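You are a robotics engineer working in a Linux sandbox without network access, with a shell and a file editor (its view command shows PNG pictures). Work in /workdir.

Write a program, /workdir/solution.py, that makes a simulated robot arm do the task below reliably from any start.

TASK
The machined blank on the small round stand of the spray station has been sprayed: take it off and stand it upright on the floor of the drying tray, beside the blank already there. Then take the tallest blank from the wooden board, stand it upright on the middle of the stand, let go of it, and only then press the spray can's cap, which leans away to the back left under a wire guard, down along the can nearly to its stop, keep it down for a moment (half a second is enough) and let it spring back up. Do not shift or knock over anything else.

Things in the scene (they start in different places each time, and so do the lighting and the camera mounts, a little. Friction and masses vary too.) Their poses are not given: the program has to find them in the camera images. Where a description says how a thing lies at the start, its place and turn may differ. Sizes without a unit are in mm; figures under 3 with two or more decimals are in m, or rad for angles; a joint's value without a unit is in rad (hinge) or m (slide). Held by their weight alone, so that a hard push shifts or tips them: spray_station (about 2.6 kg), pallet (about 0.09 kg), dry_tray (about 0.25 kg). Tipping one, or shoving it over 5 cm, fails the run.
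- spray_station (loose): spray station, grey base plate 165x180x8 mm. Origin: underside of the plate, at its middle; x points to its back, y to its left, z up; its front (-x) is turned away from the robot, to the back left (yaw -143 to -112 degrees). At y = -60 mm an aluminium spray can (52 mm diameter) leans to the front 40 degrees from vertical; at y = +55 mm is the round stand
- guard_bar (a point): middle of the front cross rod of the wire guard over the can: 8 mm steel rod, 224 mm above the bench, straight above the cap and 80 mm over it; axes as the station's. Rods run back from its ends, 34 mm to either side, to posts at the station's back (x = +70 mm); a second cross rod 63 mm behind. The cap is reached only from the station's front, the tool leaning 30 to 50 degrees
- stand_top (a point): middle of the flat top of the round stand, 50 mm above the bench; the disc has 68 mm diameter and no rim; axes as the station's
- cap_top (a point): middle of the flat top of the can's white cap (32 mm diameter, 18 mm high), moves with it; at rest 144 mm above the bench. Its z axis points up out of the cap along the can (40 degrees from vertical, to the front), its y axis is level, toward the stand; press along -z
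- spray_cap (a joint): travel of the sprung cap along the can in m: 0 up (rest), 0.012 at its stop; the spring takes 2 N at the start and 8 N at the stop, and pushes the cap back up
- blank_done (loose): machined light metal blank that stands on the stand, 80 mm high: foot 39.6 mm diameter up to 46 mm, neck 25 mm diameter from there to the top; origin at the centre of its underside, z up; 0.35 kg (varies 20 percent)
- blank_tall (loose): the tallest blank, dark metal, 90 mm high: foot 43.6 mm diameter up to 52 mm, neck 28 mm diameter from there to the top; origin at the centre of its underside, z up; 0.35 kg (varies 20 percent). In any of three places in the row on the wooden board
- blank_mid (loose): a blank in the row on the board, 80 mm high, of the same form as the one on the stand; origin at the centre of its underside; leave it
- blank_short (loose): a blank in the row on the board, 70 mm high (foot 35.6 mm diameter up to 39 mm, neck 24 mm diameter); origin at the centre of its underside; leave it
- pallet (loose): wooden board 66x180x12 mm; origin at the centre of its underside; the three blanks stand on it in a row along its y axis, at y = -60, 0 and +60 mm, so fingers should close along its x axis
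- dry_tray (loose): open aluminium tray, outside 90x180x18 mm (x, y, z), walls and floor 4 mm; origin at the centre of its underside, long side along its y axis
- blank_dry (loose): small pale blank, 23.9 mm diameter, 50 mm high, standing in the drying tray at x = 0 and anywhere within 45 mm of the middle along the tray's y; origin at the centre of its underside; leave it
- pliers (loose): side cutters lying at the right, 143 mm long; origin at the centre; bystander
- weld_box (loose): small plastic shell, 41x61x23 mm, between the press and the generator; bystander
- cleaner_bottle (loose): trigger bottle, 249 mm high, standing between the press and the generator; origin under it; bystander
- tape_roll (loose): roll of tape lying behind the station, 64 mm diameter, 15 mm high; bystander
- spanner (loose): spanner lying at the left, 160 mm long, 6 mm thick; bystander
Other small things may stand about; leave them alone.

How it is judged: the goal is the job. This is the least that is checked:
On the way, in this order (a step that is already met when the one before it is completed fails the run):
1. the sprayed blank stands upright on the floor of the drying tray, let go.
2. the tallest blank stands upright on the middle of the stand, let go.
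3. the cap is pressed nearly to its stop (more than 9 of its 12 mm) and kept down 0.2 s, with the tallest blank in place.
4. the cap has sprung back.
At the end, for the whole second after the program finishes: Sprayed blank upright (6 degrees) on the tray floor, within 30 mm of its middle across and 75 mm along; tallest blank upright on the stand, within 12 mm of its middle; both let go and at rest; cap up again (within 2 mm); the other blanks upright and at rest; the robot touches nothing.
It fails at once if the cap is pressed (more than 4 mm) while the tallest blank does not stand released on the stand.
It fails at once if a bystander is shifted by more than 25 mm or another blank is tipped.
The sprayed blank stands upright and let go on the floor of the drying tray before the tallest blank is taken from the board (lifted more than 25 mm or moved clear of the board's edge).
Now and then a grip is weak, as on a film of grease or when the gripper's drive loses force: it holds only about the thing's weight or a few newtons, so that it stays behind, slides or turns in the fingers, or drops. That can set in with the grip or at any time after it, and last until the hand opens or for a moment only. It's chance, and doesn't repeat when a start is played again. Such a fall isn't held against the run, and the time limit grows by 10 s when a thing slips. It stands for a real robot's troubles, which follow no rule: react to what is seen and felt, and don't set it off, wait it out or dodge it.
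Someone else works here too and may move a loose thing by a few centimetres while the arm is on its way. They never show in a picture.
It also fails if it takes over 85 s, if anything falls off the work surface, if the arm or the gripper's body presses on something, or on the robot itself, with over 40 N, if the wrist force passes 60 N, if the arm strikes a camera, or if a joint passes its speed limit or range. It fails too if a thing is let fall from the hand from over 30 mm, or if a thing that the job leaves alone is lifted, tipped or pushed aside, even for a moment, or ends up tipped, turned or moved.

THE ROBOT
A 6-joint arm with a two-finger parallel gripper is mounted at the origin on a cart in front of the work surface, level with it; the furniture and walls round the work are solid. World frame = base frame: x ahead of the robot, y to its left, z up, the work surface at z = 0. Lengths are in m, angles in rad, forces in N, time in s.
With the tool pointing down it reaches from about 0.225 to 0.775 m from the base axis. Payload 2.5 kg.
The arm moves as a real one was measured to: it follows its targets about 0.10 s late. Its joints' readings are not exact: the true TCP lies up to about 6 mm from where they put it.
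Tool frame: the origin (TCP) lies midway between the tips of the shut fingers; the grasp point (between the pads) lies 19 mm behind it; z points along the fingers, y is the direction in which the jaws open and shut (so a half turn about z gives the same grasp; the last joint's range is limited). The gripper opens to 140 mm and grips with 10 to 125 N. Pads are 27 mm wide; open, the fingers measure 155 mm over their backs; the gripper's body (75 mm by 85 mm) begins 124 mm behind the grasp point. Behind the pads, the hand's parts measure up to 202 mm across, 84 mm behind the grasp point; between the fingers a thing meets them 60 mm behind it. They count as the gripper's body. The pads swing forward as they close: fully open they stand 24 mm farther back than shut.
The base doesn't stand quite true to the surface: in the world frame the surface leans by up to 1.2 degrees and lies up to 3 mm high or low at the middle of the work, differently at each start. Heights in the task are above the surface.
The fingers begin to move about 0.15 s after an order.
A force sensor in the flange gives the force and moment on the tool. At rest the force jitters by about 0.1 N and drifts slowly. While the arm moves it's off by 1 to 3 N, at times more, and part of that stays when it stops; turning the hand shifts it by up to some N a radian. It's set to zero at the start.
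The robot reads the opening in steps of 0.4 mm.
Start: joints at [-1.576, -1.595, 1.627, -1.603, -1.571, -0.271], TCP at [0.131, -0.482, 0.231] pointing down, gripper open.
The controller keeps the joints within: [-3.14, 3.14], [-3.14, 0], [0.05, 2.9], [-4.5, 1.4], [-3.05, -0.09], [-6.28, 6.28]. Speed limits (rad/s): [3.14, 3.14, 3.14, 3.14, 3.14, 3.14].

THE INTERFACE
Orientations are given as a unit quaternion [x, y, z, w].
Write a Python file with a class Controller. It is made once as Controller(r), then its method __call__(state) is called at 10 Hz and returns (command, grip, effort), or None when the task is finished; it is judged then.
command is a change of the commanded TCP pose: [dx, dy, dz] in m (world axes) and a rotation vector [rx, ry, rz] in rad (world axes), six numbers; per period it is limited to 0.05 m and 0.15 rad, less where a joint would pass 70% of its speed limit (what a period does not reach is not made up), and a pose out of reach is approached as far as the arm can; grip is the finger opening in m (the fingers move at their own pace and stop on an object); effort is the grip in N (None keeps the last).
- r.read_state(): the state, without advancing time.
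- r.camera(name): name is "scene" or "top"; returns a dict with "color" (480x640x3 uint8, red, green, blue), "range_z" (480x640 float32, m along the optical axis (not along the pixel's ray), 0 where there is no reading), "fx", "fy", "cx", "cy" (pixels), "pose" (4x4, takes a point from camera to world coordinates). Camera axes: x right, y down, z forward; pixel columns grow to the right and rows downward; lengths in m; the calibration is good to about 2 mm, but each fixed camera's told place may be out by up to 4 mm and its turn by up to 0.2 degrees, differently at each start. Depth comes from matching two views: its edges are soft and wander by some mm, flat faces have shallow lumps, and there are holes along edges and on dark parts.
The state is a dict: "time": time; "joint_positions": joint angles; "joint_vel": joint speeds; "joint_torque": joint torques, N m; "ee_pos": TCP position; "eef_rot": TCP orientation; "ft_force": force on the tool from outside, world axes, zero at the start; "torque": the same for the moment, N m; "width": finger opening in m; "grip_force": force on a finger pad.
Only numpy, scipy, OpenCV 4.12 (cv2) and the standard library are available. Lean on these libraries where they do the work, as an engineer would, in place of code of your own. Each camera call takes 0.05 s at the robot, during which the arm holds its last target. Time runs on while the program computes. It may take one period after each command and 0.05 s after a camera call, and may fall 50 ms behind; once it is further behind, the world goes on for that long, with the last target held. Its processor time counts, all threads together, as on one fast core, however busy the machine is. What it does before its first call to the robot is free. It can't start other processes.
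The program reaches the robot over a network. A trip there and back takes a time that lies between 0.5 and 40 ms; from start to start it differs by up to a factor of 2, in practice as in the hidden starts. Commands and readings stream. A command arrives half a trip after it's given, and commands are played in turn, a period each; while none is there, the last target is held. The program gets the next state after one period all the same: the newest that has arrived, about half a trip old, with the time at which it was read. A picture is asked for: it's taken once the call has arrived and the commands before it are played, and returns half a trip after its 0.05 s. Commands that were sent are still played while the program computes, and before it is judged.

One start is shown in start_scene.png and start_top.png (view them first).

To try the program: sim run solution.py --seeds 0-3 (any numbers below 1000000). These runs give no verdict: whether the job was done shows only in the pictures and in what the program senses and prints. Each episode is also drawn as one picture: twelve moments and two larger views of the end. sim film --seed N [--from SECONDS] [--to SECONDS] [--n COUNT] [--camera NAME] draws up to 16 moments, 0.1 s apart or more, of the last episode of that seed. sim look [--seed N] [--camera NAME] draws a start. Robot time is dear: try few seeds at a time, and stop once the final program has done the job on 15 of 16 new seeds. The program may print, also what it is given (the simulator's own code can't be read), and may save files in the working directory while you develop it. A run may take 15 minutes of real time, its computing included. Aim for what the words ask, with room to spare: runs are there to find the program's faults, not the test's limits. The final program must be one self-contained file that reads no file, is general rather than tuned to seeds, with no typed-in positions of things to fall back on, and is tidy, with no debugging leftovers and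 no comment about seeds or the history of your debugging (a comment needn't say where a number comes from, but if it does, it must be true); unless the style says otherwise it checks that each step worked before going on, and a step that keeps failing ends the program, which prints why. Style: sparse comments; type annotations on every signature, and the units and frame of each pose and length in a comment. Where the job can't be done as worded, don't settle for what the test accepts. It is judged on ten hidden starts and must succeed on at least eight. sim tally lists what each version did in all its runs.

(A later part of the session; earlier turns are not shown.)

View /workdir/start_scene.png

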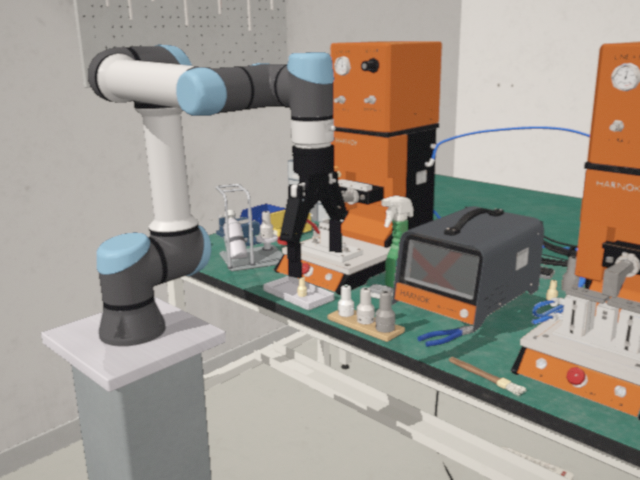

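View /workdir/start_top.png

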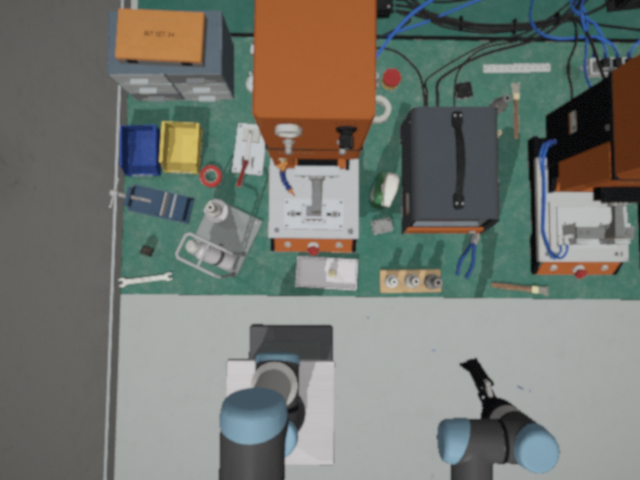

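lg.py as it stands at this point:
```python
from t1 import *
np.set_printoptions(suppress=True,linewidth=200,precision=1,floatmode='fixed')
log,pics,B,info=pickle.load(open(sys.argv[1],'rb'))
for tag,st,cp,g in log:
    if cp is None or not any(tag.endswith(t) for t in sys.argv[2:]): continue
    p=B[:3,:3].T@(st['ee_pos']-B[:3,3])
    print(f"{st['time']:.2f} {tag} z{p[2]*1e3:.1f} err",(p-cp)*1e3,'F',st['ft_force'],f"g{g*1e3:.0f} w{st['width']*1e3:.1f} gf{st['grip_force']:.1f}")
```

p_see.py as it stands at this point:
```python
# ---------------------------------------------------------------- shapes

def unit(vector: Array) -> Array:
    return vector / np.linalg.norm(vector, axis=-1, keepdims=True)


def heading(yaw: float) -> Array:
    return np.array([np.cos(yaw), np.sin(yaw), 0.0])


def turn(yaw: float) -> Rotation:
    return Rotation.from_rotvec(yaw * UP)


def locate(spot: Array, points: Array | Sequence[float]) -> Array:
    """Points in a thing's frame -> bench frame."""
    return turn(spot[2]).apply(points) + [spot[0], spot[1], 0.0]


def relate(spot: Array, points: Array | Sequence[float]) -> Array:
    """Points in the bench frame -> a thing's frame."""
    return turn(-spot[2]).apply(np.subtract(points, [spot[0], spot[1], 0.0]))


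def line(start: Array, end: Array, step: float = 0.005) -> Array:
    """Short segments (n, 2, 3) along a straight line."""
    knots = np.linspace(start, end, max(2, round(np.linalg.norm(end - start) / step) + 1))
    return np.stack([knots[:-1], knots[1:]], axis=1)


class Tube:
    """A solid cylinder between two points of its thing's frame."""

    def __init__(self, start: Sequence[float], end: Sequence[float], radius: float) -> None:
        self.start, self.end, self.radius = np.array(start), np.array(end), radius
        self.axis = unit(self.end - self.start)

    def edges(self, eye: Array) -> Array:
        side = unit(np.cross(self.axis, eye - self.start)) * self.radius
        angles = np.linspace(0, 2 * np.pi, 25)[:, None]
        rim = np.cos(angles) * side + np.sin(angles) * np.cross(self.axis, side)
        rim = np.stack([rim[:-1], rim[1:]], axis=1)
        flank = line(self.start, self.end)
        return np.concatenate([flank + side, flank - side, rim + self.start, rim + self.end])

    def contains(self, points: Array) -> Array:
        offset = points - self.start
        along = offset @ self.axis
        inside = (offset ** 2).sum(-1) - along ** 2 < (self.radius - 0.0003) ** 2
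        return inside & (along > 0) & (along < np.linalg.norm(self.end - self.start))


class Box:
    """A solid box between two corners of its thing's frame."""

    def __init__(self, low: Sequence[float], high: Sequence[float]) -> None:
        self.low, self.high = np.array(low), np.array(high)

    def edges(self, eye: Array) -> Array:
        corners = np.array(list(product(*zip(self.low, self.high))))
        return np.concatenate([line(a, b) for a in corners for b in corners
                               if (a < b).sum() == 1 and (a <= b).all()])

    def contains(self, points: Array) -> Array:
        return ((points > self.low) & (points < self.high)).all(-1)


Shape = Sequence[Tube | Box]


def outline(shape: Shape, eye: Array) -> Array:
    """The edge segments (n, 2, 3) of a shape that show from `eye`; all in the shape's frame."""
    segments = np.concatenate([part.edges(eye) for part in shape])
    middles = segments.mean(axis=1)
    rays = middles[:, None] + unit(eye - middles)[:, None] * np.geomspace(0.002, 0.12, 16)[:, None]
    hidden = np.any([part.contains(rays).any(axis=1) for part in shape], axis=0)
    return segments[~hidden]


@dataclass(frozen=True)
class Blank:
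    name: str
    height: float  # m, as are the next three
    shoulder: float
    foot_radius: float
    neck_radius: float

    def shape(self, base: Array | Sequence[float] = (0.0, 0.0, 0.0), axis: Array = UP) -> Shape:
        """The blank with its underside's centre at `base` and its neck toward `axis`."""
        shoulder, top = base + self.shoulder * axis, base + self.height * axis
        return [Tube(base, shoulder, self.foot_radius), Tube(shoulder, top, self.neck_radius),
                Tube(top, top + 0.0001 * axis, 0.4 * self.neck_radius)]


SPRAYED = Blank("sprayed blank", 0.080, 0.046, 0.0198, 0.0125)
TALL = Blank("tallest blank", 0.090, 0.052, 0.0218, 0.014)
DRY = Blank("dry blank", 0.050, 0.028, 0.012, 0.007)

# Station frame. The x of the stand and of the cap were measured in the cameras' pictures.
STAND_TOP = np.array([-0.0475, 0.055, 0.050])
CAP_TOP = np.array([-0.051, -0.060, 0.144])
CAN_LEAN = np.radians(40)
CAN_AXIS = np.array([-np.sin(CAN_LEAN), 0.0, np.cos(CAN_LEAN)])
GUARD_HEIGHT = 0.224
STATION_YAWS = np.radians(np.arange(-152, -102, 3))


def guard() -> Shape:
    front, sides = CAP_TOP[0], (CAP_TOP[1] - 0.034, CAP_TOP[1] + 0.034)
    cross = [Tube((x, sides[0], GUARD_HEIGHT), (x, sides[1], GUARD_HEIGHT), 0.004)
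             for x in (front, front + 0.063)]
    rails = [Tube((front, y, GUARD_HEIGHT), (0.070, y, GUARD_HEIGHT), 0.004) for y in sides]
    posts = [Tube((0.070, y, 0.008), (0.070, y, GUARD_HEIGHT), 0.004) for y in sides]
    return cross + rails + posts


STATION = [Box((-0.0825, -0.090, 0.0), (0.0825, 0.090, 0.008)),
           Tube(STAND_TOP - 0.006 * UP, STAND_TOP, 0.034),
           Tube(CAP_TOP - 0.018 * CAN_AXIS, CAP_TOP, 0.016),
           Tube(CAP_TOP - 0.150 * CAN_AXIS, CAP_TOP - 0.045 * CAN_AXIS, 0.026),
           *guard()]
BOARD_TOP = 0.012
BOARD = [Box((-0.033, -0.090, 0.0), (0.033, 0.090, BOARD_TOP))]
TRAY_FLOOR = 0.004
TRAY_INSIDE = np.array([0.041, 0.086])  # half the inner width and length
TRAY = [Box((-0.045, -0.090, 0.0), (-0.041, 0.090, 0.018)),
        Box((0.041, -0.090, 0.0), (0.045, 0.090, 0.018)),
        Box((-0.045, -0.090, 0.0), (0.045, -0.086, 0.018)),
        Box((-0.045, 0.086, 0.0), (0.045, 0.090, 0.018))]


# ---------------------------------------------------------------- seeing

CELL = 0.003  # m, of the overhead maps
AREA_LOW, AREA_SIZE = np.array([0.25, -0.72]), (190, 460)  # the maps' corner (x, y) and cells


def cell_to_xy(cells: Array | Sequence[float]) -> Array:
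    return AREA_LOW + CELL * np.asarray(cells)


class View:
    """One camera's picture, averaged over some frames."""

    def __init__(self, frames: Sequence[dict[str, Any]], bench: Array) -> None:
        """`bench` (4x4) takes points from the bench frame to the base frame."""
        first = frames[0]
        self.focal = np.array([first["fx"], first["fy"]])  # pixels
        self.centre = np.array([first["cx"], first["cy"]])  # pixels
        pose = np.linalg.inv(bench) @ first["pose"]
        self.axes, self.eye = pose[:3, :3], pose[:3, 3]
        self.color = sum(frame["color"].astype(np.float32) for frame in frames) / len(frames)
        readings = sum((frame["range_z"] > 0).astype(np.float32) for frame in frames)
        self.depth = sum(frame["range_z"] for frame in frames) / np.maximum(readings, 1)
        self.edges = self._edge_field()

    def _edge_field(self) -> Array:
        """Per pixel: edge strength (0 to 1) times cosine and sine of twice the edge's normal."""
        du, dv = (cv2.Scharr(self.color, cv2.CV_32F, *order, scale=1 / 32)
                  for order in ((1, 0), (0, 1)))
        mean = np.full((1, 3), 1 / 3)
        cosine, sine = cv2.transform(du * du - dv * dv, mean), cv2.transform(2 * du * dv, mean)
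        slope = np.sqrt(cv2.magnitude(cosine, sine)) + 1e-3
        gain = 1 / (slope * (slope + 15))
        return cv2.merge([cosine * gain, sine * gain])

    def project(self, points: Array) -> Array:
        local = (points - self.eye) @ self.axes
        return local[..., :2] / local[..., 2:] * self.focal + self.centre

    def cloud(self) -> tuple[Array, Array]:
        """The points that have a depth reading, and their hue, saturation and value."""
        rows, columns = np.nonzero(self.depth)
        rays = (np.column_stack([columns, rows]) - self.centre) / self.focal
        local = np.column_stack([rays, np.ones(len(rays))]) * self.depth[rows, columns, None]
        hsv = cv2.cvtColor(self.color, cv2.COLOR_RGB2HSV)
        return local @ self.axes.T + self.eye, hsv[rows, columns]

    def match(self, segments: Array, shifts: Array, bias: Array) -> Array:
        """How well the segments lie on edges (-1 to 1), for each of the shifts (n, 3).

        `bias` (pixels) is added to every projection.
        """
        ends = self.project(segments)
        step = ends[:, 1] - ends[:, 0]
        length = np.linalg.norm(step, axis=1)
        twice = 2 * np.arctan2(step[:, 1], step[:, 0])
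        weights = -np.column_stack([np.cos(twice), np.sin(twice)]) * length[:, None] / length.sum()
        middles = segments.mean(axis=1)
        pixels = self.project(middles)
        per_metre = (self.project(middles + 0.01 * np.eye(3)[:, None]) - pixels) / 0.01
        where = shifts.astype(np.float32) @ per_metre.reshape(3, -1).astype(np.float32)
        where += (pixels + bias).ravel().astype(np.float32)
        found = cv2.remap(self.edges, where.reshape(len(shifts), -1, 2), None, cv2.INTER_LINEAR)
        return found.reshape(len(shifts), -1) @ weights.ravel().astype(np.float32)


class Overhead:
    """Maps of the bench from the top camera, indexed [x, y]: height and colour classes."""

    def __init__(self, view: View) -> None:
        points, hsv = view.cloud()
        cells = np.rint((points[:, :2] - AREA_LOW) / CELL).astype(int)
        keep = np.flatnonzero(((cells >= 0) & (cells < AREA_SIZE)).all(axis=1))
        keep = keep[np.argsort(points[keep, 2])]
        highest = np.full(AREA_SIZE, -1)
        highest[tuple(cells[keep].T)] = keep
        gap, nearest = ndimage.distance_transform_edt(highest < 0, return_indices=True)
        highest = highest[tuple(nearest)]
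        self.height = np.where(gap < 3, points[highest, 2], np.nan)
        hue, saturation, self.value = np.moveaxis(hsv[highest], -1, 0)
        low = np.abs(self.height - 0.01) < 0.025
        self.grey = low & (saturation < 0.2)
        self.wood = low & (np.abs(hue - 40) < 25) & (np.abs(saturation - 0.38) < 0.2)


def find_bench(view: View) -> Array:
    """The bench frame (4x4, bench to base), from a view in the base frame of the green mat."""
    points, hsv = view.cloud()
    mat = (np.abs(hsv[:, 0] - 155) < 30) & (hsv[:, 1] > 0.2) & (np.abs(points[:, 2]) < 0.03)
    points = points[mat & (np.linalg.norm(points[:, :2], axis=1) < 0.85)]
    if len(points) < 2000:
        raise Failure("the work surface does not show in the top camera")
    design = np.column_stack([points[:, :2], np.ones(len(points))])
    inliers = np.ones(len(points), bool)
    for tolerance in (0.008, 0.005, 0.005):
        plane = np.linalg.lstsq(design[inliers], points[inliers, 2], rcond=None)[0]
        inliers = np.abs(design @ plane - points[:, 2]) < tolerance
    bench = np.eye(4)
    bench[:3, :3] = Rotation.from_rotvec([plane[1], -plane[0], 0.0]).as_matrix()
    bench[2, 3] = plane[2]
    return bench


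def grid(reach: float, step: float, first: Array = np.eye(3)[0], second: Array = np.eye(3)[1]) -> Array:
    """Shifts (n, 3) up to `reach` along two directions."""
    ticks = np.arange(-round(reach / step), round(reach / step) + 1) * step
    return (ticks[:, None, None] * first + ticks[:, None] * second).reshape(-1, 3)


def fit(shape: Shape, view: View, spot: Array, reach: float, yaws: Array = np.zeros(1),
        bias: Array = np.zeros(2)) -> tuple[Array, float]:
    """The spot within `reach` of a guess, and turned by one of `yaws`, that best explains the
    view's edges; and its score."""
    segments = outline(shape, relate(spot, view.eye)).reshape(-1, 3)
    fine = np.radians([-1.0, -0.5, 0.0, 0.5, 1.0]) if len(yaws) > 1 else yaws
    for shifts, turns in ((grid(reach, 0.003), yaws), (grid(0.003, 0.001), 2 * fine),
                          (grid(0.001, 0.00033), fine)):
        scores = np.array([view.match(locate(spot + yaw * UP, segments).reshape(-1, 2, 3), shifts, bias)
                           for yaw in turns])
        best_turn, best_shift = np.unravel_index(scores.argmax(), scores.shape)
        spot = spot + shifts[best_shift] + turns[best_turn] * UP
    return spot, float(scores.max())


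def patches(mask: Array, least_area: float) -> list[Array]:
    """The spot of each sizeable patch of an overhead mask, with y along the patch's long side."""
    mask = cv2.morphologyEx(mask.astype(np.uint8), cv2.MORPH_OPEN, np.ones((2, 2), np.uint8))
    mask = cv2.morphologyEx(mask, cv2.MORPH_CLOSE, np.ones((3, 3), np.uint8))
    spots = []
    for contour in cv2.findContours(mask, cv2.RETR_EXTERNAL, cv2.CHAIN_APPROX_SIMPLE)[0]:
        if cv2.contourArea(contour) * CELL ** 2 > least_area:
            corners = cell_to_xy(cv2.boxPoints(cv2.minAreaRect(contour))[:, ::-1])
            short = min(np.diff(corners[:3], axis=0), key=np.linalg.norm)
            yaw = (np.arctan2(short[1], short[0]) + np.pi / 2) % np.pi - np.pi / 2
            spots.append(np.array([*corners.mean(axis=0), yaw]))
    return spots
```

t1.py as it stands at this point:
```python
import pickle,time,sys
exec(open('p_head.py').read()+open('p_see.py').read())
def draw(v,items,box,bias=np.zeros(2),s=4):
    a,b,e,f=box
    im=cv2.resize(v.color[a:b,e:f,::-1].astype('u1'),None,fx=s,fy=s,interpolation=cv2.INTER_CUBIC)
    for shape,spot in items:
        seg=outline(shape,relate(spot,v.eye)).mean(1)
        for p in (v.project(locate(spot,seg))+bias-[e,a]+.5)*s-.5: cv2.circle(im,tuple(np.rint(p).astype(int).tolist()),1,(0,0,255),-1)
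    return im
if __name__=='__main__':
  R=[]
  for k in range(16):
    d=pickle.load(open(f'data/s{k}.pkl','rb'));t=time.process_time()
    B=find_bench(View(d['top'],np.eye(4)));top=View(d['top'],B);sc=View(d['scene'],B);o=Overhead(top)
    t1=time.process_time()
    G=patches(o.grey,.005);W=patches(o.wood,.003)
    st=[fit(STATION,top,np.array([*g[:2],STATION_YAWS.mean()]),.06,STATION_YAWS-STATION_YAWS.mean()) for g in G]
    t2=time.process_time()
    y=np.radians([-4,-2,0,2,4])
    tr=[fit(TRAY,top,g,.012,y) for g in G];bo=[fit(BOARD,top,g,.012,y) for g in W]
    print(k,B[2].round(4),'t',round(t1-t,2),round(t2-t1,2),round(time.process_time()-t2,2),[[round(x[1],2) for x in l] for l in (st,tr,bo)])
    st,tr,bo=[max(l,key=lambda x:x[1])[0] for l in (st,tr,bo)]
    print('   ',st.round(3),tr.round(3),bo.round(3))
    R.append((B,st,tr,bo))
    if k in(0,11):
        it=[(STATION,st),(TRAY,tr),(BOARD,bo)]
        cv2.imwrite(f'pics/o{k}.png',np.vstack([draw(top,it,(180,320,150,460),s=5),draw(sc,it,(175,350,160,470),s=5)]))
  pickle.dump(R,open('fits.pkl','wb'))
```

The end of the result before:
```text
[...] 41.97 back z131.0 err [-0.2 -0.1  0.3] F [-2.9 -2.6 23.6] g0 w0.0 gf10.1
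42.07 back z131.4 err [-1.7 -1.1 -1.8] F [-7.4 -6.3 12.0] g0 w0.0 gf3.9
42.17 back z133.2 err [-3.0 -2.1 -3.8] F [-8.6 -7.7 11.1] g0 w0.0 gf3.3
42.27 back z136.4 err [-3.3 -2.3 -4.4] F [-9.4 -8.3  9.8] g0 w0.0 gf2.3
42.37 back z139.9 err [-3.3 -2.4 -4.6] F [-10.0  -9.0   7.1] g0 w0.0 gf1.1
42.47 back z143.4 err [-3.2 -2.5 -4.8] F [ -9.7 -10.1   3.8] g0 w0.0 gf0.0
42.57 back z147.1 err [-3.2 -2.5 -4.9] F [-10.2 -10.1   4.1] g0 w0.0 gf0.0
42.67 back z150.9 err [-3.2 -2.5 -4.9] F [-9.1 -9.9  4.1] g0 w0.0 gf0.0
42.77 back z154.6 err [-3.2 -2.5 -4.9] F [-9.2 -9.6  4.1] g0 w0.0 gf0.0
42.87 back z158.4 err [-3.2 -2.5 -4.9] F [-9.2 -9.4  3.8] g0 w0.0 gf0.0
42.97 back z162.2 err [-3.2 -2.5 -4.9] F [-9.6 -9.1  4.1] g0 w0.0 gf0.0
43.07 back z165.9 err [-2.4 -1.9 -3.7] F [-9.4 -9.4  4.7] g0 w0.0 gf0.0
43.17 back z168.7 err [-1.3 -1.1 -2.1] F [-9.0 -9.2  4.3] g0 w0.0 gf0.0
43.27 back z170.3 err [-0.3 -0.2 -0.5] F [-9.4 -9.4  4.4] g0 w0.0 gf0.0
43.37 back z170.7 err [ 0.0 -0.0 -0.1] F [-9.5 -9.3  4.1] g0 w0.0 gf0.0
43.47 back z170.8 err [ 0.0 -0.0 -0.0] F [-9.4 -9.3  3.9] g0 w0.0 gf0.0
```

```bash
cd /workdir; cat > t3.py <<'E'
from t1 import *
log,pics,B,info=pickle.load(open('data/e5269.pkl','rb'))
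rows=[]
for n in ('ahover','aover','bhover','bover','vant','hi','pre','alift'):
    T,S,st,cp=pics[n];top,sc=View(T,B),View(S,B)
    c=sc.project(cp).astype(int);a=sc.color[c[1]-45:c[1]+55,c[0]-55:c[0]+45]
    c=top.project(cp*[1,1,0]).astype(int);b=top.color[c[1]-50:c[1]+50,c[0]-60:c[0]+60]
    rows.append(cv2.resize(np.hstack([a,b])[...,::-1].astype('u1'),None,fx=4,fy=4,interpolation=cv2.INTER_CUBIC))
cv2.imwrite('pics/z.png',np.vstack([np.hstack(rows[i:i+2]) for i in range(0,8,2)]))
E
python3 t3.py;  python3 lg.py data/e5269.pkl close touch press held | cut -c1-100 | grep -v 'close.*gf0.0'
```

View /workdir/pics/z.png

```text
7.08 aclose z104.0 err [ 0.0 -0.0  0.0] F [2.0 4.3 1.2] g30 w32.5 gf0.4
7.17 aclose z104.0 err [-0.0 -0.1  0.0] F [1.5 4.0 1.3] g28 w30.6 gf0.4
7.28 aclose z104.0 err [-0.0 -0.1  0.0] F [1.6 3.5 1.3] g26 w28.7 gf0.5
7.38 aclose z104.0 err [-0.0 -0.1  0.0] F [1.4 3.8 1.5] g24 w26.8 gf0.5
7.47 aclose z104.0 err [-0.0 -0.1  0.0] F [1.5 3.7 1.7] g22 w24.6 gf0.5
7.58 aclose z104.0 err [ 0.0 -0.1  0.0] F [2.2 4.0 3.8] g20 w22.7 gf10.5
7.67 aclose z104.2 err [ 0.1 -0.0  0.2] F [2.2 3.9 4.0] g18 w21.5 gf28.0
7.78 aclose z104.3 err [ 0.1 -0.0  0.3] F [2.2 4.4 2.2] g0 w20.8 gf39.2
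7.88 aclose z104.3 err [ 0.1 -0.0  0.3] F [1.9 4.1 3.4] g0 w20.8 gf39.3
7.97 aclose z104.3 err [ 0.1 -0.0  0.3] F [1.9 4.1 3.3] g0 w20.8 gf39.3
8.07 aclose z104.3 err [ 0.1 -0.0  0.3] F [1.8 4.1 3.5] g0 w20.8 gf39.3
14.79 atouch z59.3 err [ 0.7 -0.4  1.3] F [-6.5  2.6 26.6] g0 w20.8 gf41.9
14.89 atouch z59.3 err [ 0.8 -0.4  1.3] F [-6.8  3.0 26.9] g0 w20.8 gf41.9
14.99 atouch z59.3 err [ 0.8 -0.4  1.3] F [-6.9  3.2 27.0] g0 w20.8 gf41.9
15.09 atouch z59.3 err [ 0.8 -0.4  1.3] F [-6.9  2.9 27.1] g0 w20.8 gf41.9
15.19 atouch z59.3 err [ 0.8 -0.4  1.3] F [-7.0  2.9 26.9] g0 w20.8 gf41.9
22.12 bclose z72.0 err [-0.0  0.0 -0.0] F [-0.6 -0.9  0.5] g30 w32.5 gf0.4
22.23 bclose z72.1 err [ 0.2 -0.0  0.1] F [ 0.9 -1.3  2.4] g28 w30.6 gf0.6
22.32 bclose z72.1 err [ 0.2 -0.0  0.1] F [ 0.7 -1.1  2.1] g26 w28.7 gf0.6
22.43 bclose z72.1 err [ 0.2 -0.1  0.1] F [ 0.8 -1.2  2.1] g24 w26.8 gf0.6
22.52 bclose z72.2 err [ 0.1 -0.1  0.2] F [-0.2 -1.0  4.9] g22 w24.9 gf15.7
22.62 bclose z72.3 err [ 0.1 -0.2  0.3] F [-1.9 -0.2  7.0] g20 w23.8 gf35.2
22.73 bclose z72.4 err [ 0.1 -0.2  0.4] F [-1.3  0.4  5.1] g18 w23.4 gf38.9
22.82 bclose z72.4 err [ 0.1 -0.2  0.4] F [-1.4  0.3  5.1] g0 w23.4 gf38.9
22.93 bclose z72.4 err [ 0.1 -0.2  0.4] F [-1.3  0.2  5.2] g0 w23.4 gf38.9
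23.02 bclose z72.4 err [ 0.1 -0.2  0.4] F [-1.6  0.3  5.3] g0 w23.4 gf38.9
23.12 bclose z72.4 err [ 0.1 -0.2  0.4] F [-1.5  0.4  5.3] g0 w23.4 gf38.9
30.14 btouch z108.9 err [0.2 0.0 0.9] F [-0.4  4.3 10.6] g0 w23.4 gf41.0
30.24 btouch z108.9 err [0.3 0.0 0.9] F [-0.3  4.6 10.5] g0 w23.4 gf41.0
30.34 btouch z108.9 err [0.3 0.0 0.9] F [-0.4  4.6 10.5] g0 w23.4 gf41.0
30.44 btouch z108.9 err [0.3 0.0 0.9] F [-0.2  4.4 10.6] g0 w23.4 gf41.0
30.54 btouch z108.9 err [0.3 0.0 0.9] F [-0.2  4.4 10.6] g0 w23.4 gf41.0
39.19 press z154.7 err [0.2 0.6 0.7] F [-2.3 12.3 -3.2] g0 w0.0 gf0.0
39.29 press z154.1 err [0.3 0.7 0.9] F [-2.6 12.2 -3.6] g0 w0.0 gf0.0
39.39 press z153.4 err [0.3 0.7 0.9] F [-2.8 12.2 -3.3] g0 w0.0 gf0.0
39.49 press z152.6 err [0.3 0.7 0.9] F [-2.8 12.2 -3.5] g0 w0.0 gf0.0
39.59 press z151.8 err [0.3 0.7 0.9] F [-2.3 12.5 -3.3] g0 w0.0 gf0.0
39.69 press z151.1 err [0.3 0.7 0.9] F [-2.4 11.9 -3.4] g0 w0.0 gf0.0
39.79 press z150.3 err [0.3 0.7 0.9] F [-2.3 12.4 -3.5] g0 w0.0 gf0.0
39.89 press z149.5 err [0.3 0.7 0.9] F [-3.0 12.3 -3.4] g0 w0.0 gf0.0
39.99 press z148.8 err [0.3 0.7 0.9] F [-2.7 11.9 -3.3] g0 w0.0 gf0.0
40.09 press z148.0 err [0.3 0.7 0.9] F [-2.7 11.9 -3.7] g0 w0.0 gf0.0
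40.19 press z147.2 err [0.3 0.7 0.9] F [-2.5 12.1 -3.3] g0 w0.0 gf0.0
40.29 press z146.5 err [0.3 0.7 0.9] F [-2.8 12.2 -3.4] g0 w0.0 gf0.0
40.39 press z145.7 err [0.3 0.7 0.9] F [-2.6 12.4 -3.0] g0 w0.0 gf0.0
40.49 press z144.9 err [0.3 0.7 0.9] F [-2.6 12.2 -3.5] g0 w0.0 gf0.0
40.59 press z144.2 err [0.3 0.7 0.9] F [-2.4 12.1 -3.5] g0 w0.0 gf0.0
40.69 press z143.4 err [0.3 0.8 1.0] F [-2.4 13.2 -1.6] g0 w0.0 gf1.0
40.79 press z142.8 err [0.4 0.8 1.1] F [-2.0 13.9 -1.5] g0 w0.0 gf1.2
40.89 press z142.0 err [0.4 0.8 1.1] F [-2.1 14.1 -1.1] g0 w0.0 gf1.5
40.99 press z141.3 err [0.4 0.9 1.1] F [-1.9 14.1 -0.3] g0 w0.0 gf1.7
41.09 press z140.6 err [0.4 0.9 1.2] F [-1.8 14.5 -0.1] g0 w0.0 gf1.9
41.19 press z139.8 err [0.4 0.9 1.2] F [-1.9 14.5  0.3] g0 w0.0 gf2.2
41.29 press z139.1 err [0.4 0.9 1.2] F [-1.8 15.0  1.1] g0 w-0.0 gf2.4
41.39 press z138.3 err [0.4 0.9 1.2] F [-2.5 15.1  1.4] g0 w-0.0 gf2.6
41.49 press z137.6 err [0.4 1.0 1.3] F [-2.5 15.5  2.0] g0 w-0.0 gf2.9
41.59 press z136.9 err [0.4 1.0 1.3] F [-2.3 15.5  2.1] g0 w-0.0 gf3.1
41.69 press z136.1 err [0.4 1.0 1.3] F [-2.8 15.9  2.6] g0 w-0.0 gf3.3
41.79 press z135.4 err [0.4 1.0 1.4] F [-2.5 15.9  3.5] g0 w-0.0 gf3.6
41.89 press z134.7 err [0.4 1.1 1.4] F [-2.4 16.0  3.5] g0 w-0.0 gf3.8
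41.99 press z134.1 err [0.5 1.2 1.6] F [-1.9 20.1 10.3] g0 w-0.0 gf7.5
42.09 held z133.9 err [0.4 0.9 1.4] F [-1.5 23.3 16.1] g0 w0.0 gf10.8
42.19 held z133.9 err [0.4 0.9 1.4] F [-1.2 23.3 16.2] g0 w0.0 gf10.9
42.29 held z133.9 err [0.4 0.9 1.4] F [-1.3 23.4 16.3] g0 w0.0 gf10.9
42.39 held z133.9 err [0.4 0.9 1.4] F [-1.2 23.4 16.4] g0 w0.0 gf10.9
42.49 held z133.9 err [0.4 0.9 1.4] F [-1.2 23.5 16.2] g0 w0.0 gf10.9
42.59 held z133.9 err [0.4 0.9 1.4] F [-1.3 23.5 16.4] g0 w0.0 gf10.9
```

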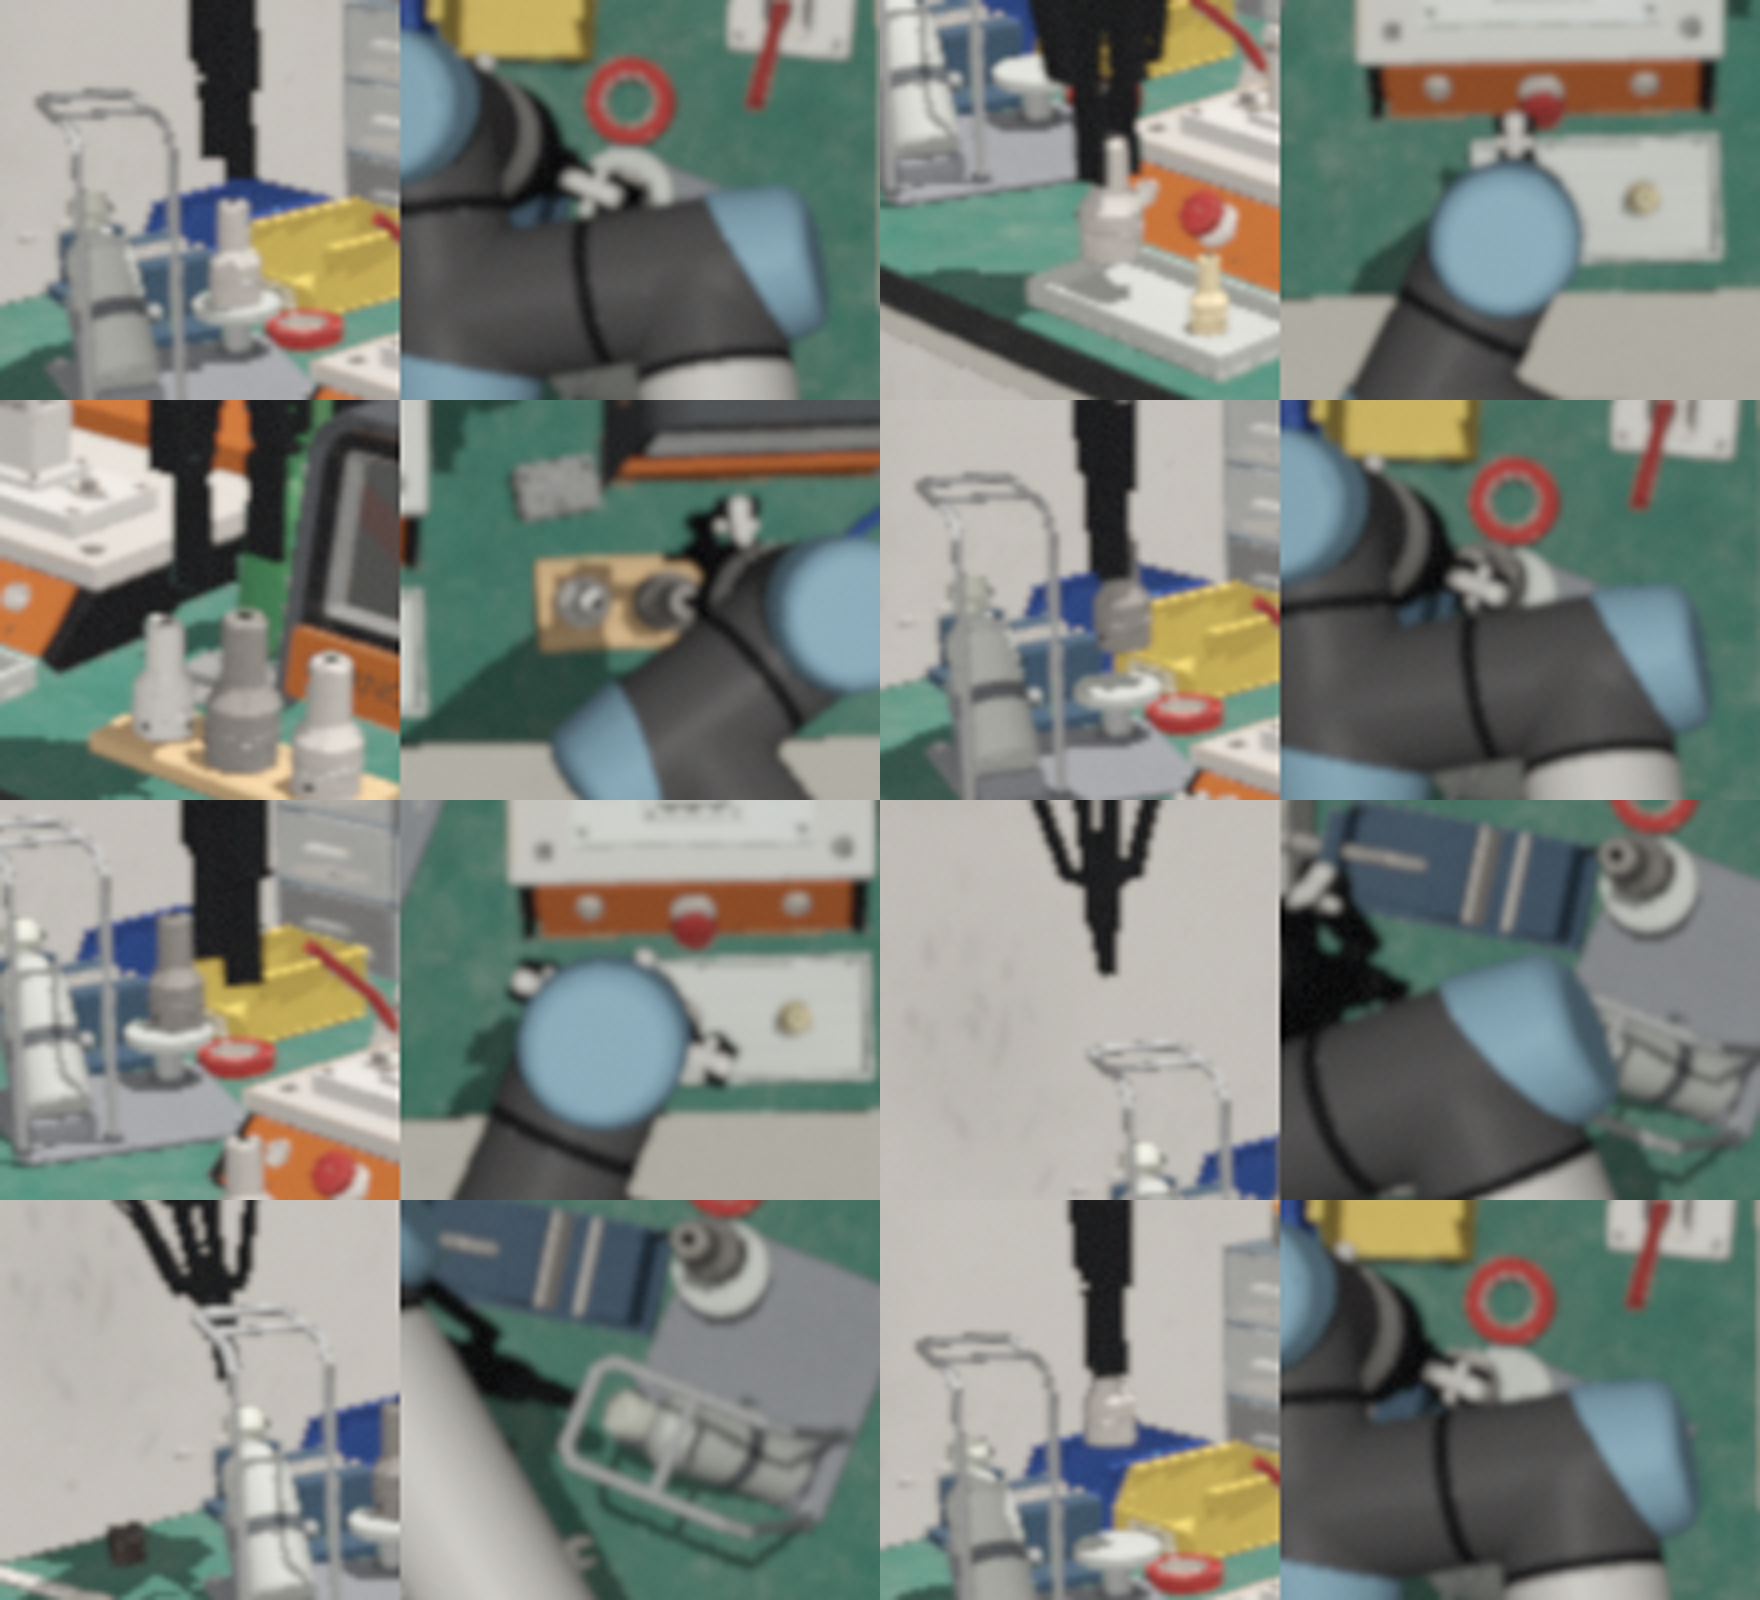

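```bash
cd /workdir; python3 - <<'E'
s=open('p_see.py').read()
s=s.replace('''    def match(self, segments: Array, shifts: Array, bias: Array) -> Array:
        """How well the segments lie on edges (-1 to 1), for each of the shifts (n, 3).

        `bias` (pixels) is added to every projection.
        """
''','''    def match(self, segments: Array, shifts: Array) -> Array:
        """How well the segments lie on edges (-1 to 1), for each of the shifts (n, 3)."""
''').replace("where += (pixels + bias).ravel()","where += pixels.ravel()").replace("bias: Array = np.zeros(2))","bias: Array = np.zeros(3))").replace("reshape(-1, 2, 3), shifts, bias)","reshape(-1, 2, 3), shifts + bias)")
s=s.replace('''def patches(''','''def sight(shape: Shape, view: View, spot: Array, reach: float,
          bias: Array = np.zeros(3)) -> tuple[Array, float]:
    """How far, across the line of sight and upward, a shape shows from its spot; and the score."""
    segments = locate(spot, outline(shape, relate(spot, view.eye)).reshape(-1, 3)).reshape(-1, 2, 3)
    across = unit(np.cross(UP, segments.mean(axis=(0, 1)) - view.eye))
    shifts = grid(reach, 0.0007, across, UP)
    scores = view.match(segments, shifts + bias)
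    return shifts[scores.argmax()], float(scores.max())


def patches(''')
open('p_see.py','w').write(s)
E
cat > t4.py <<'E'
from t1 import *
np.set_printoptions(suppress=True,linewidth=200,precision=1,floatmode='fixed')
def pads(z,w): return [Box((a,-.0135,z),(b,.0135,z+.05)) for a,b in((w/2,w/2+.0075),(-w/2-.0075,-w/2))]
ims=[]
for f in('e5191','e5269'):
    log,pics,B,I=pickle.load(open(f'data/{f}.pkl','rb'));V={n:View(p[1],B) for n,p in pics.items()}
    T={'st':STATION,'tr':TRAY,'bo':BOARD};b={k:sight(T[k],V['init'],I[k],.018) for k in T}
    print({k:(v[0]*1e3,round(v[1],2)) for k,v in b.items()})
    for n,k in(('ahover','st'),('alift','st'),('aover','tr'),('aleft','tr'),('bhover','bo'),('bover','st'),('bleft','st'),('hi','st'),('pre','st')):
        s,q=fit(T[k],V[n],I[k],.05,np.radians(np.arange(-12,13,3)),b[k][0]);print(n,(s-I[k])*[1e3,1e3,57],round(q,2))
    for n,k,y in(('ahover','st',I['st'][2]),('aleft','tr',I['tr'][2]),('bhover','bo',I['bo'][2]),('bleft','st',I['st'][2])):
        cp=pics[n][3];sp=np.r_[cp[:2],y];sh=pads(cp[2]+.003,.058);s,q=sight(sh,V[n],sp,.016,b[k][0]);print('pads',n,s*1e3,round(q,2))
        c=V[n].project(cp).astype(int);ims.append(draw(V[n],[(sh,sp)],(c[1]-30,c[1]+40,c[0]-30,c[0]+30),V[n].project(cp+s+b[k][0])-V[n].project(cp),6))
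    for n,k,bl in(('alift','st',SPRAYED),('aover','tr',SPRAYED),('blift','bo',TALL),('bover','st',TALL)):
        cp=pics[n][3];sp=np.r_[cp[:2],0];sh=bl.shape([0,0,cp[2]-bl.shoulder-.008])[:1];s,q=sight(sh,V[n],sp,.03,b[k][0]);print('held',n,s*1e3,round(q,2))
        c=V[n].project(cp).astype(int);ims.append(draw(V[n],[(sh,sp)],(c[1]-30,c[1]+40,c[0]-30,c[0]+30),V[n].project(cp+s+b[k][0])-V[n].project(cp),6))
    sp=locate(I['st'],STAND_TOP)
    for n,k,bl,p in(('ahover','st',SPRAYED,I['done']),('aleft','tr',SPRAYED,I['put']),('bhover','bo',TALL,I['tall']),('bleft','st',TALL,sp),('bhover','st',SPRAYED,I['done']),('init','tr',SPRAYED,I['put']),('bleft','bo',TALL,I['tall'])):
        s,q=sight(bl.shape([0,0,p[2]]),V[n],p*[1,1,0],.01,b[k][0]);print('blank',n,k,s*1e3,round(q,2))
    for n in('vant','hi','pre'):
        t=View(pics[n][0],B);s,q=fit(STATION,t,I['st'],.05,np.radians(np.arange(-12,13,3)));d,q2=fit(STATION[1:2],t,s,.004);e,q3=fit(TALL.shape(STAND_TOP),t,s,.02)
        print('top',n,(s-I['st'])*[1e3,1e3,57],round(q,2),(d-s)*1e3,round(q2,2),(e-d)*1e3,round(q3,2))
cv2.imwrite('pics/z.png',np.vstack([np.hstack(ims[i:i+4]) for i in range(0,16,4)]))
E
python3 t4.py
```

View /workdir/pics/z.png

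```text
{'st': (array([ 0.6, -0.4,  5.6]), 0.23), 'tr': (array([ 1.8, -2.1,  1.4]), 0.35), 'bo': (array([-0.5,  0.5,  1.4]), 0.33)}
ahover [ 0.3 -0.3 -0.5] 0.22
alift [ 0.3 -1.0 -1.0] 0.22
aover [ 0.7  1.7 -1.0] 0.27
aleft [-0.7 -2.0 -1.0] 0.25
bhover [0.3 1.0 0.5] 0.32
bover [ 0.0 -1.7 -1.0] 0.22
bleft [ 0.3 -0.3 -0.5] 0.21
hi [-16.7 -23.0  -0.5] 0.17
pre [-5.0 -5.3  1.0] 0.21
pads ahover [ 4.2 -3.7  4.2] 0.22
pads aleft [ 2.3 -2.6 16.1] 0.31
pads bhover [ 5.0 -4.9  4.9] 0.33
pads bleft [ 4.8 -4.1  3.5] 0.24
held alift [-0.5  0.5 -1.4] 0.19
held aover [ -2.8   3.1 -12.6] 0.14
held blift [ 3.0 -2.9  1.4] 0.23
held bover [ 3.7 -3.2 -1.4] 0.2
blank ahover st [-1.1  0.9 -2.1] 0.26
blank aleft tr [-1.4  1.6  2.8] 0.18
blank bhover bo [ 1.0 -1.0 -0.7] 0.22
blank bleft st [ 3.2 -2.7 -1.4] 0.22
blank bhover st [-3.2  2.7 -5.6] 0.18
blank init tr [ 6.5 -7.3 -9.8] 0.06
blank bleft bo [-4.0  3.9  5.6] 0.08
top vant [0.3 0.0 0.0] 0.35 [ 1.7 -1.3  0.0] 0.54 [3.0 0.7 0.0] 0.32
top hi [-0.7  0.0 -0.5] 0.15 [ 3.0 -1.7  0.0] 0.44 [1.3 3.7 0.0] 0.25
top pre [0.0 0.0 0.0] 0.18 [ 2.0 -0.3  0.0] 0.4 [ 3.7 -0.7  0.0] 0.26
{'st': (array([ 5.0, -3.8,  4.9]), 0.26), 'tr': (array([ 6.2, -5.7,  8.4]), 0.29), 'bo': (array([ 3.1, -3.8,  8.4]), 0.39)}
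ahover [6.0 7.0 0.0] 0.24
alift [5.0 6.0 0.0] 0.26
aover [ 1.0 -3.7 -1.5] 0.3
aleft [ 1.3 -3.7 -1.5] 0.29
bhover [ 0.3 -0.3 -0.5] 0.36
bover [4.7 5.3 0.0] 0.24
bleft [ 5.0  5.0 -0.5] 0.24
hi [1.7 1.3 0.0] 0.26
pre [1.3 1.0 0.0] 0.26
pads ahover [-1.6  1.3  3.5] 0.24
pads aleft [-3.2  2.8  0.0] 0.34
pads bhover [-0.9  1.1  9.8] 0.24
pads bleft [-1.6  1.3  4.2] 0.28
held alift [-1.6  1.3  2.8] 0.25
held aover [ -2.1   1.8 -14.0] 0.2
held blift [  4.0  -4.9 -19.6] 0.24
held bover [  6.5  -5.4 -10.5] 0.17
blank ahover st [-1.1  0.9  2.8] 0.28
blank aleft tr [-2.1  1.8 -0.7] 0.18
blank bhover bo [ 5.3 -6.5 -3.5] 0.24
blank bleft st [ 6.5 -5.4  7.0] 0.26
blank bhover st [-7.6  6.2 -2.1] 0.05
blank init tr [-7.4  6.5  2.8] 0.1
blank bleft bo [ 1.3 -1.6 -5.6] 0.07
top vant [0.3 0.0 0.0] 0.32 [1.7 1.0 0.0] 0.5 [ 8.3 -0.7  0.0] 0.31
top hi [0.3 0.3 0.0] 0.22 [1.7 0.7 0.0] 0.5 [ 8.3 -0.7  0.0] 0.31
top pre [0.3 0.0 0.0] 0.33 [1.3 0.7 0.0] 0.5 [ 8.7 -0.3  0.0] 0.31
```

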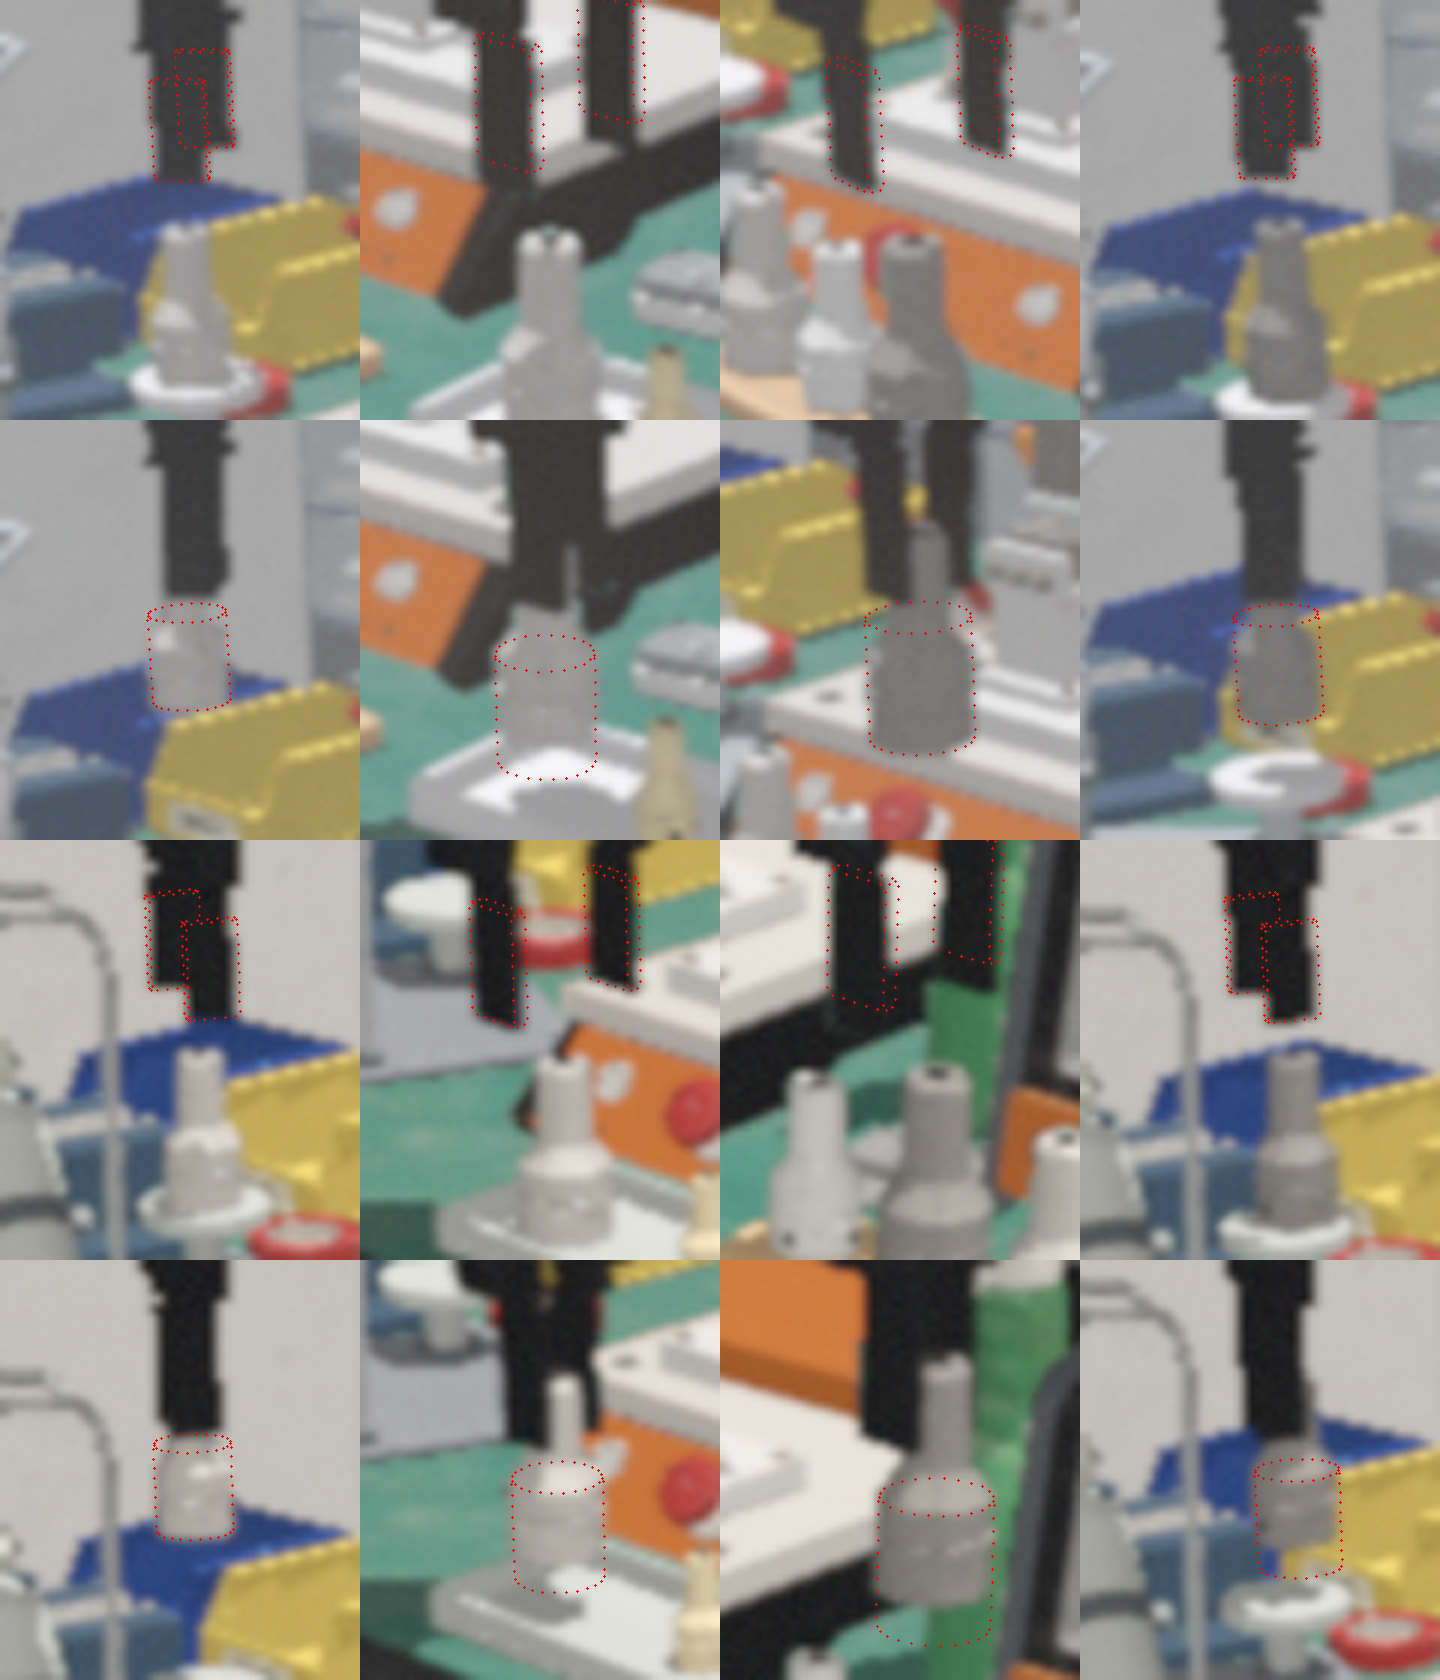

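```bash
cd /workdir; python3 - <<'E'
s=open('p_see.py').read()
a=s.index('class Tube:');b=s.index('class Box:')
s=s[:a]+'''class Tube:
    """A solid cylinder or cone between two points of its thing's frame."""

    def __init__(self, start: Array | Sequence[float], end: Array | Sequence[float], radius: float,
                 end_radius: float | None = None, rims: tuple[int, ...] = (0, 1)) -> None:
        """`rims` lists the ends (0 start, 1 end) whose circles show as edges."""
        self.ends = np.array([start, end])
        self.radii = np.array([radius, end_radius or radius])
        self.length = np.linalg.norm(self.ends[1] - self.ends[0])
        self.axis = unit(self.ends[1] - self.ends[0])
        self.rims = rims

    def edges(self, eye: Array) -> Array:
        side = unit(np.cross(self.axis, eye - self.ends[0]))
        angles = np.linspace(0, 2 * np.pi, 25)[:, None]
        circle = np.cos(angles) * side + np.sin(angles) * np.cross(self.axis, side)
        circle = np.stack([circle[:-1], circle[1:]], axis=1)
        flanks = [line(*(self.ends + sign * self.radii[:, None] * side)) for sign in (-1, 1)]
        return np.concatenate(flanks + [self.ends[i] + self.radii[i] * circle for i in self.rims])

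    def contains(self, points: Array) -> Array:
        offset = points - self.ends[0]
        along = offset @ self.axis
        radius = np.interp(along, [0, self.length], self.radii) - 0.0003
        return ((offset ** 2).sum(-1) - along ** 2 < radius ** 2) & (along > 0) & (along < self.length)


'''+s[b:]
s=s.replace('''        du, dv = (cv2.Scharr(self.color,''','''        light = cv2.transform(self.color, np.full((1, 3), 1 / 3))[..., None]
        shaded = KL * light + KC * (self.color - light) / (light + 30)
        du, dv = (cv2.Scharr(shaded,''')
open('p_see.py','w').write(s)
E
sed -i 's/^exec(open/KL,KC=1.,170.\nexec(open/' t1.py
cat > t5.py <<'E'
from t1 import *
import t1
np.set_printoptions(suppress=True,linewidth=200,precision=1,floatmode='fixed')
R=pickle.load(open('fits.pkl','rb'));D=[]
for k in range(16):
    d=pickle.load(open(f'data/s{k}.pkl','rb'));B,st,tr,bo=R[k]
    top=View(d['top'],B);sc=View(d['scene'],B);o=Overhead(top)
    def pk(y):
        i,j=np.rint((locate(bo,[0,y,0])[:2]-AREA_LOW)/CELL).astype(int);return np.nanmax(ndimage.uniform_filter(o.height[i-4:i+5,j-4:j+5],3))
    st=fit(STATION,top,st,.006,np.radians([-2,0,2]))[0]
    D.append((top,sc,st,bo,max((-.06,0,.06),key=pk),sight(BOARD,sc,bo,.018)[0],sight(STATION,sc,st,.018)[0]))
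def bl(y,a,b,rf=.0218,rn=.014,H=.09,rims=(0,1),bore=.4):
    P=lambda h:np.array([0,y,.012+h*H]);return [Tube(P(0),P(a),rf,rims=rims),Tube(P(a),P(b),rf,rn,rims=()),Tube(P(b),P(1),rn,rims=(1,)),Tube(P(1),P(1.001),rn*bore,rims=(1,))]
if __name__=='__main__':
  for a in(.38,.42,.46,.5,.54):
    print(a,[round(np.mean([sight(bl(y,a,b),sc,bo,.005,bi)[1] for top,sc,st,bo,y,bi,_ in D])*100,1) for b in(.55,.58,.62,.66)])
  for rn in(.012,.013,.014): print(rn,[round(np.mean([fit(bl(y,.45,.6,rn=rn,bore=b),top,bo,.003)[1] for top,sc,st,bo,y,bi,_ in D])*100,1) for b in(.25,.3,.4,.5)])
  def sc_(sh): return round(np.mean([sight(sh,sc,st,.001,bi)[1] for top,sc,st,bo,y,_,bi in D])*100),round(np.mean([fit(sh,top,st,.001)[1] for top,sc,st,bo,y,_,bi in D])*100)
  for s in np.arange(.03,.17,.005): print('rim',round(s,3),sc_([Tube(CAP_TOP-s*CAN_AXIS,CAP_TOP-(s+.001)*CAN_AXIS,.026,rims=(0,))]))
  for h in np.arange(.19,.226,.005): print('post',round(h,3),sc_([Tube((.012,y,.224),(.07,y,h),.004,rims=()) for y in(-.026,-.094)]))
  for t in (.002,.004,.006,.008,.01): print('disc',t,sc_([Tube(STAND_TOP-t*UP,STAND_TOP,.034)]))
  for t in (.008,.01,.012,.014): print('col',t,sc_([Tube(STAND_TOP-.042*UP,STAND_TOP-.015*UP,t,rims=(0,))]))
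E
python3 t5.py
```

```text
0.38 [np.float64(32.7), np.float64(32.7), np.float64(32.6), np.float64(32.2)]
0.42 [np.float64(34.3), np.float64(34.3), np.float64(34.1), np.float64(33.8)]
0.46 [np.float64(31.4), np.float64(31.3), np.float64(31.3), np.float64(30.9)]
0.5 [np.float64(25.9), np.float64(26.5), np.float64(26.5), np.float64(26.2)]
0.54 [np.float64(25.1), np.float64(25.1), np.float64(25.9), np.float64(25.8)]
0.012 [np.float64(40.2), np.float64(40.6), np.float64(41.0), np.float64(40.4)]
0.013 [np.float64(39.6), np.float64(40.0), np.float64(40.1), np.float64(39.1)]
0.014 [np.float64(38.3), np.float64(38.7), np.float64(38.5), np.float64(37.4)]
rim 0.03 (13, 2)
rim 0.035 (16, 9)
rim 0.04 (15, 14)
rim 0.045 (11, 15)
rim 0.05 (10, 17)
rim 0.055 (7, 16)
rim 0.06 (-2, 15)
rim 0.065 (-9, 10)
rim 0.07 (-10, 9)
rim 0.075 (-8, 12)
rim 0.08 (-8, 17)
rim 0.085 (-9, 23)
rim 0.09 (23, 24)
rim 0.095 (41, 24)
rim 0.1 (31, 23)
rim 0.105 (52, 16)
rim 0.11 (47, 15)
rim 0.115 (8, 11)
rim 0.12 (-11, 4)
rim 0.125 (-12, 4)
rim 0.13 (-13, 8)
rim 0.135 (-13, 10)
rim 0.14 (-14, 15)
rim 0.145 (1, 21)
rim 0.15 (32, 22)
rim 0.155 (36, 21)
rim 0.16 (22, 18)
rim 0.165 (14, 13)
rim 0.17 (17, 12)
post 0.19 (20, 41)
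post 0.195 (21, 43)
post 0.2 (22, 44)
post 0.205 (24, 45)
post 0.21 (30, 46)
post 0.215 (35, 47)
post 0.22 (36, 47)
post 0.225 (36, 48)
disc 0.002 (37, 59)
disc 0.004 (39, 59)
disc 0.006 (38, 59)
disc 0.008 (36, 59)
disc 0.01 (33, 59)
col 0.008 (5, 20)
col 0.01 (6, 27)
col 0.012 (3, 34)
col 0.014 (2, 43)
```

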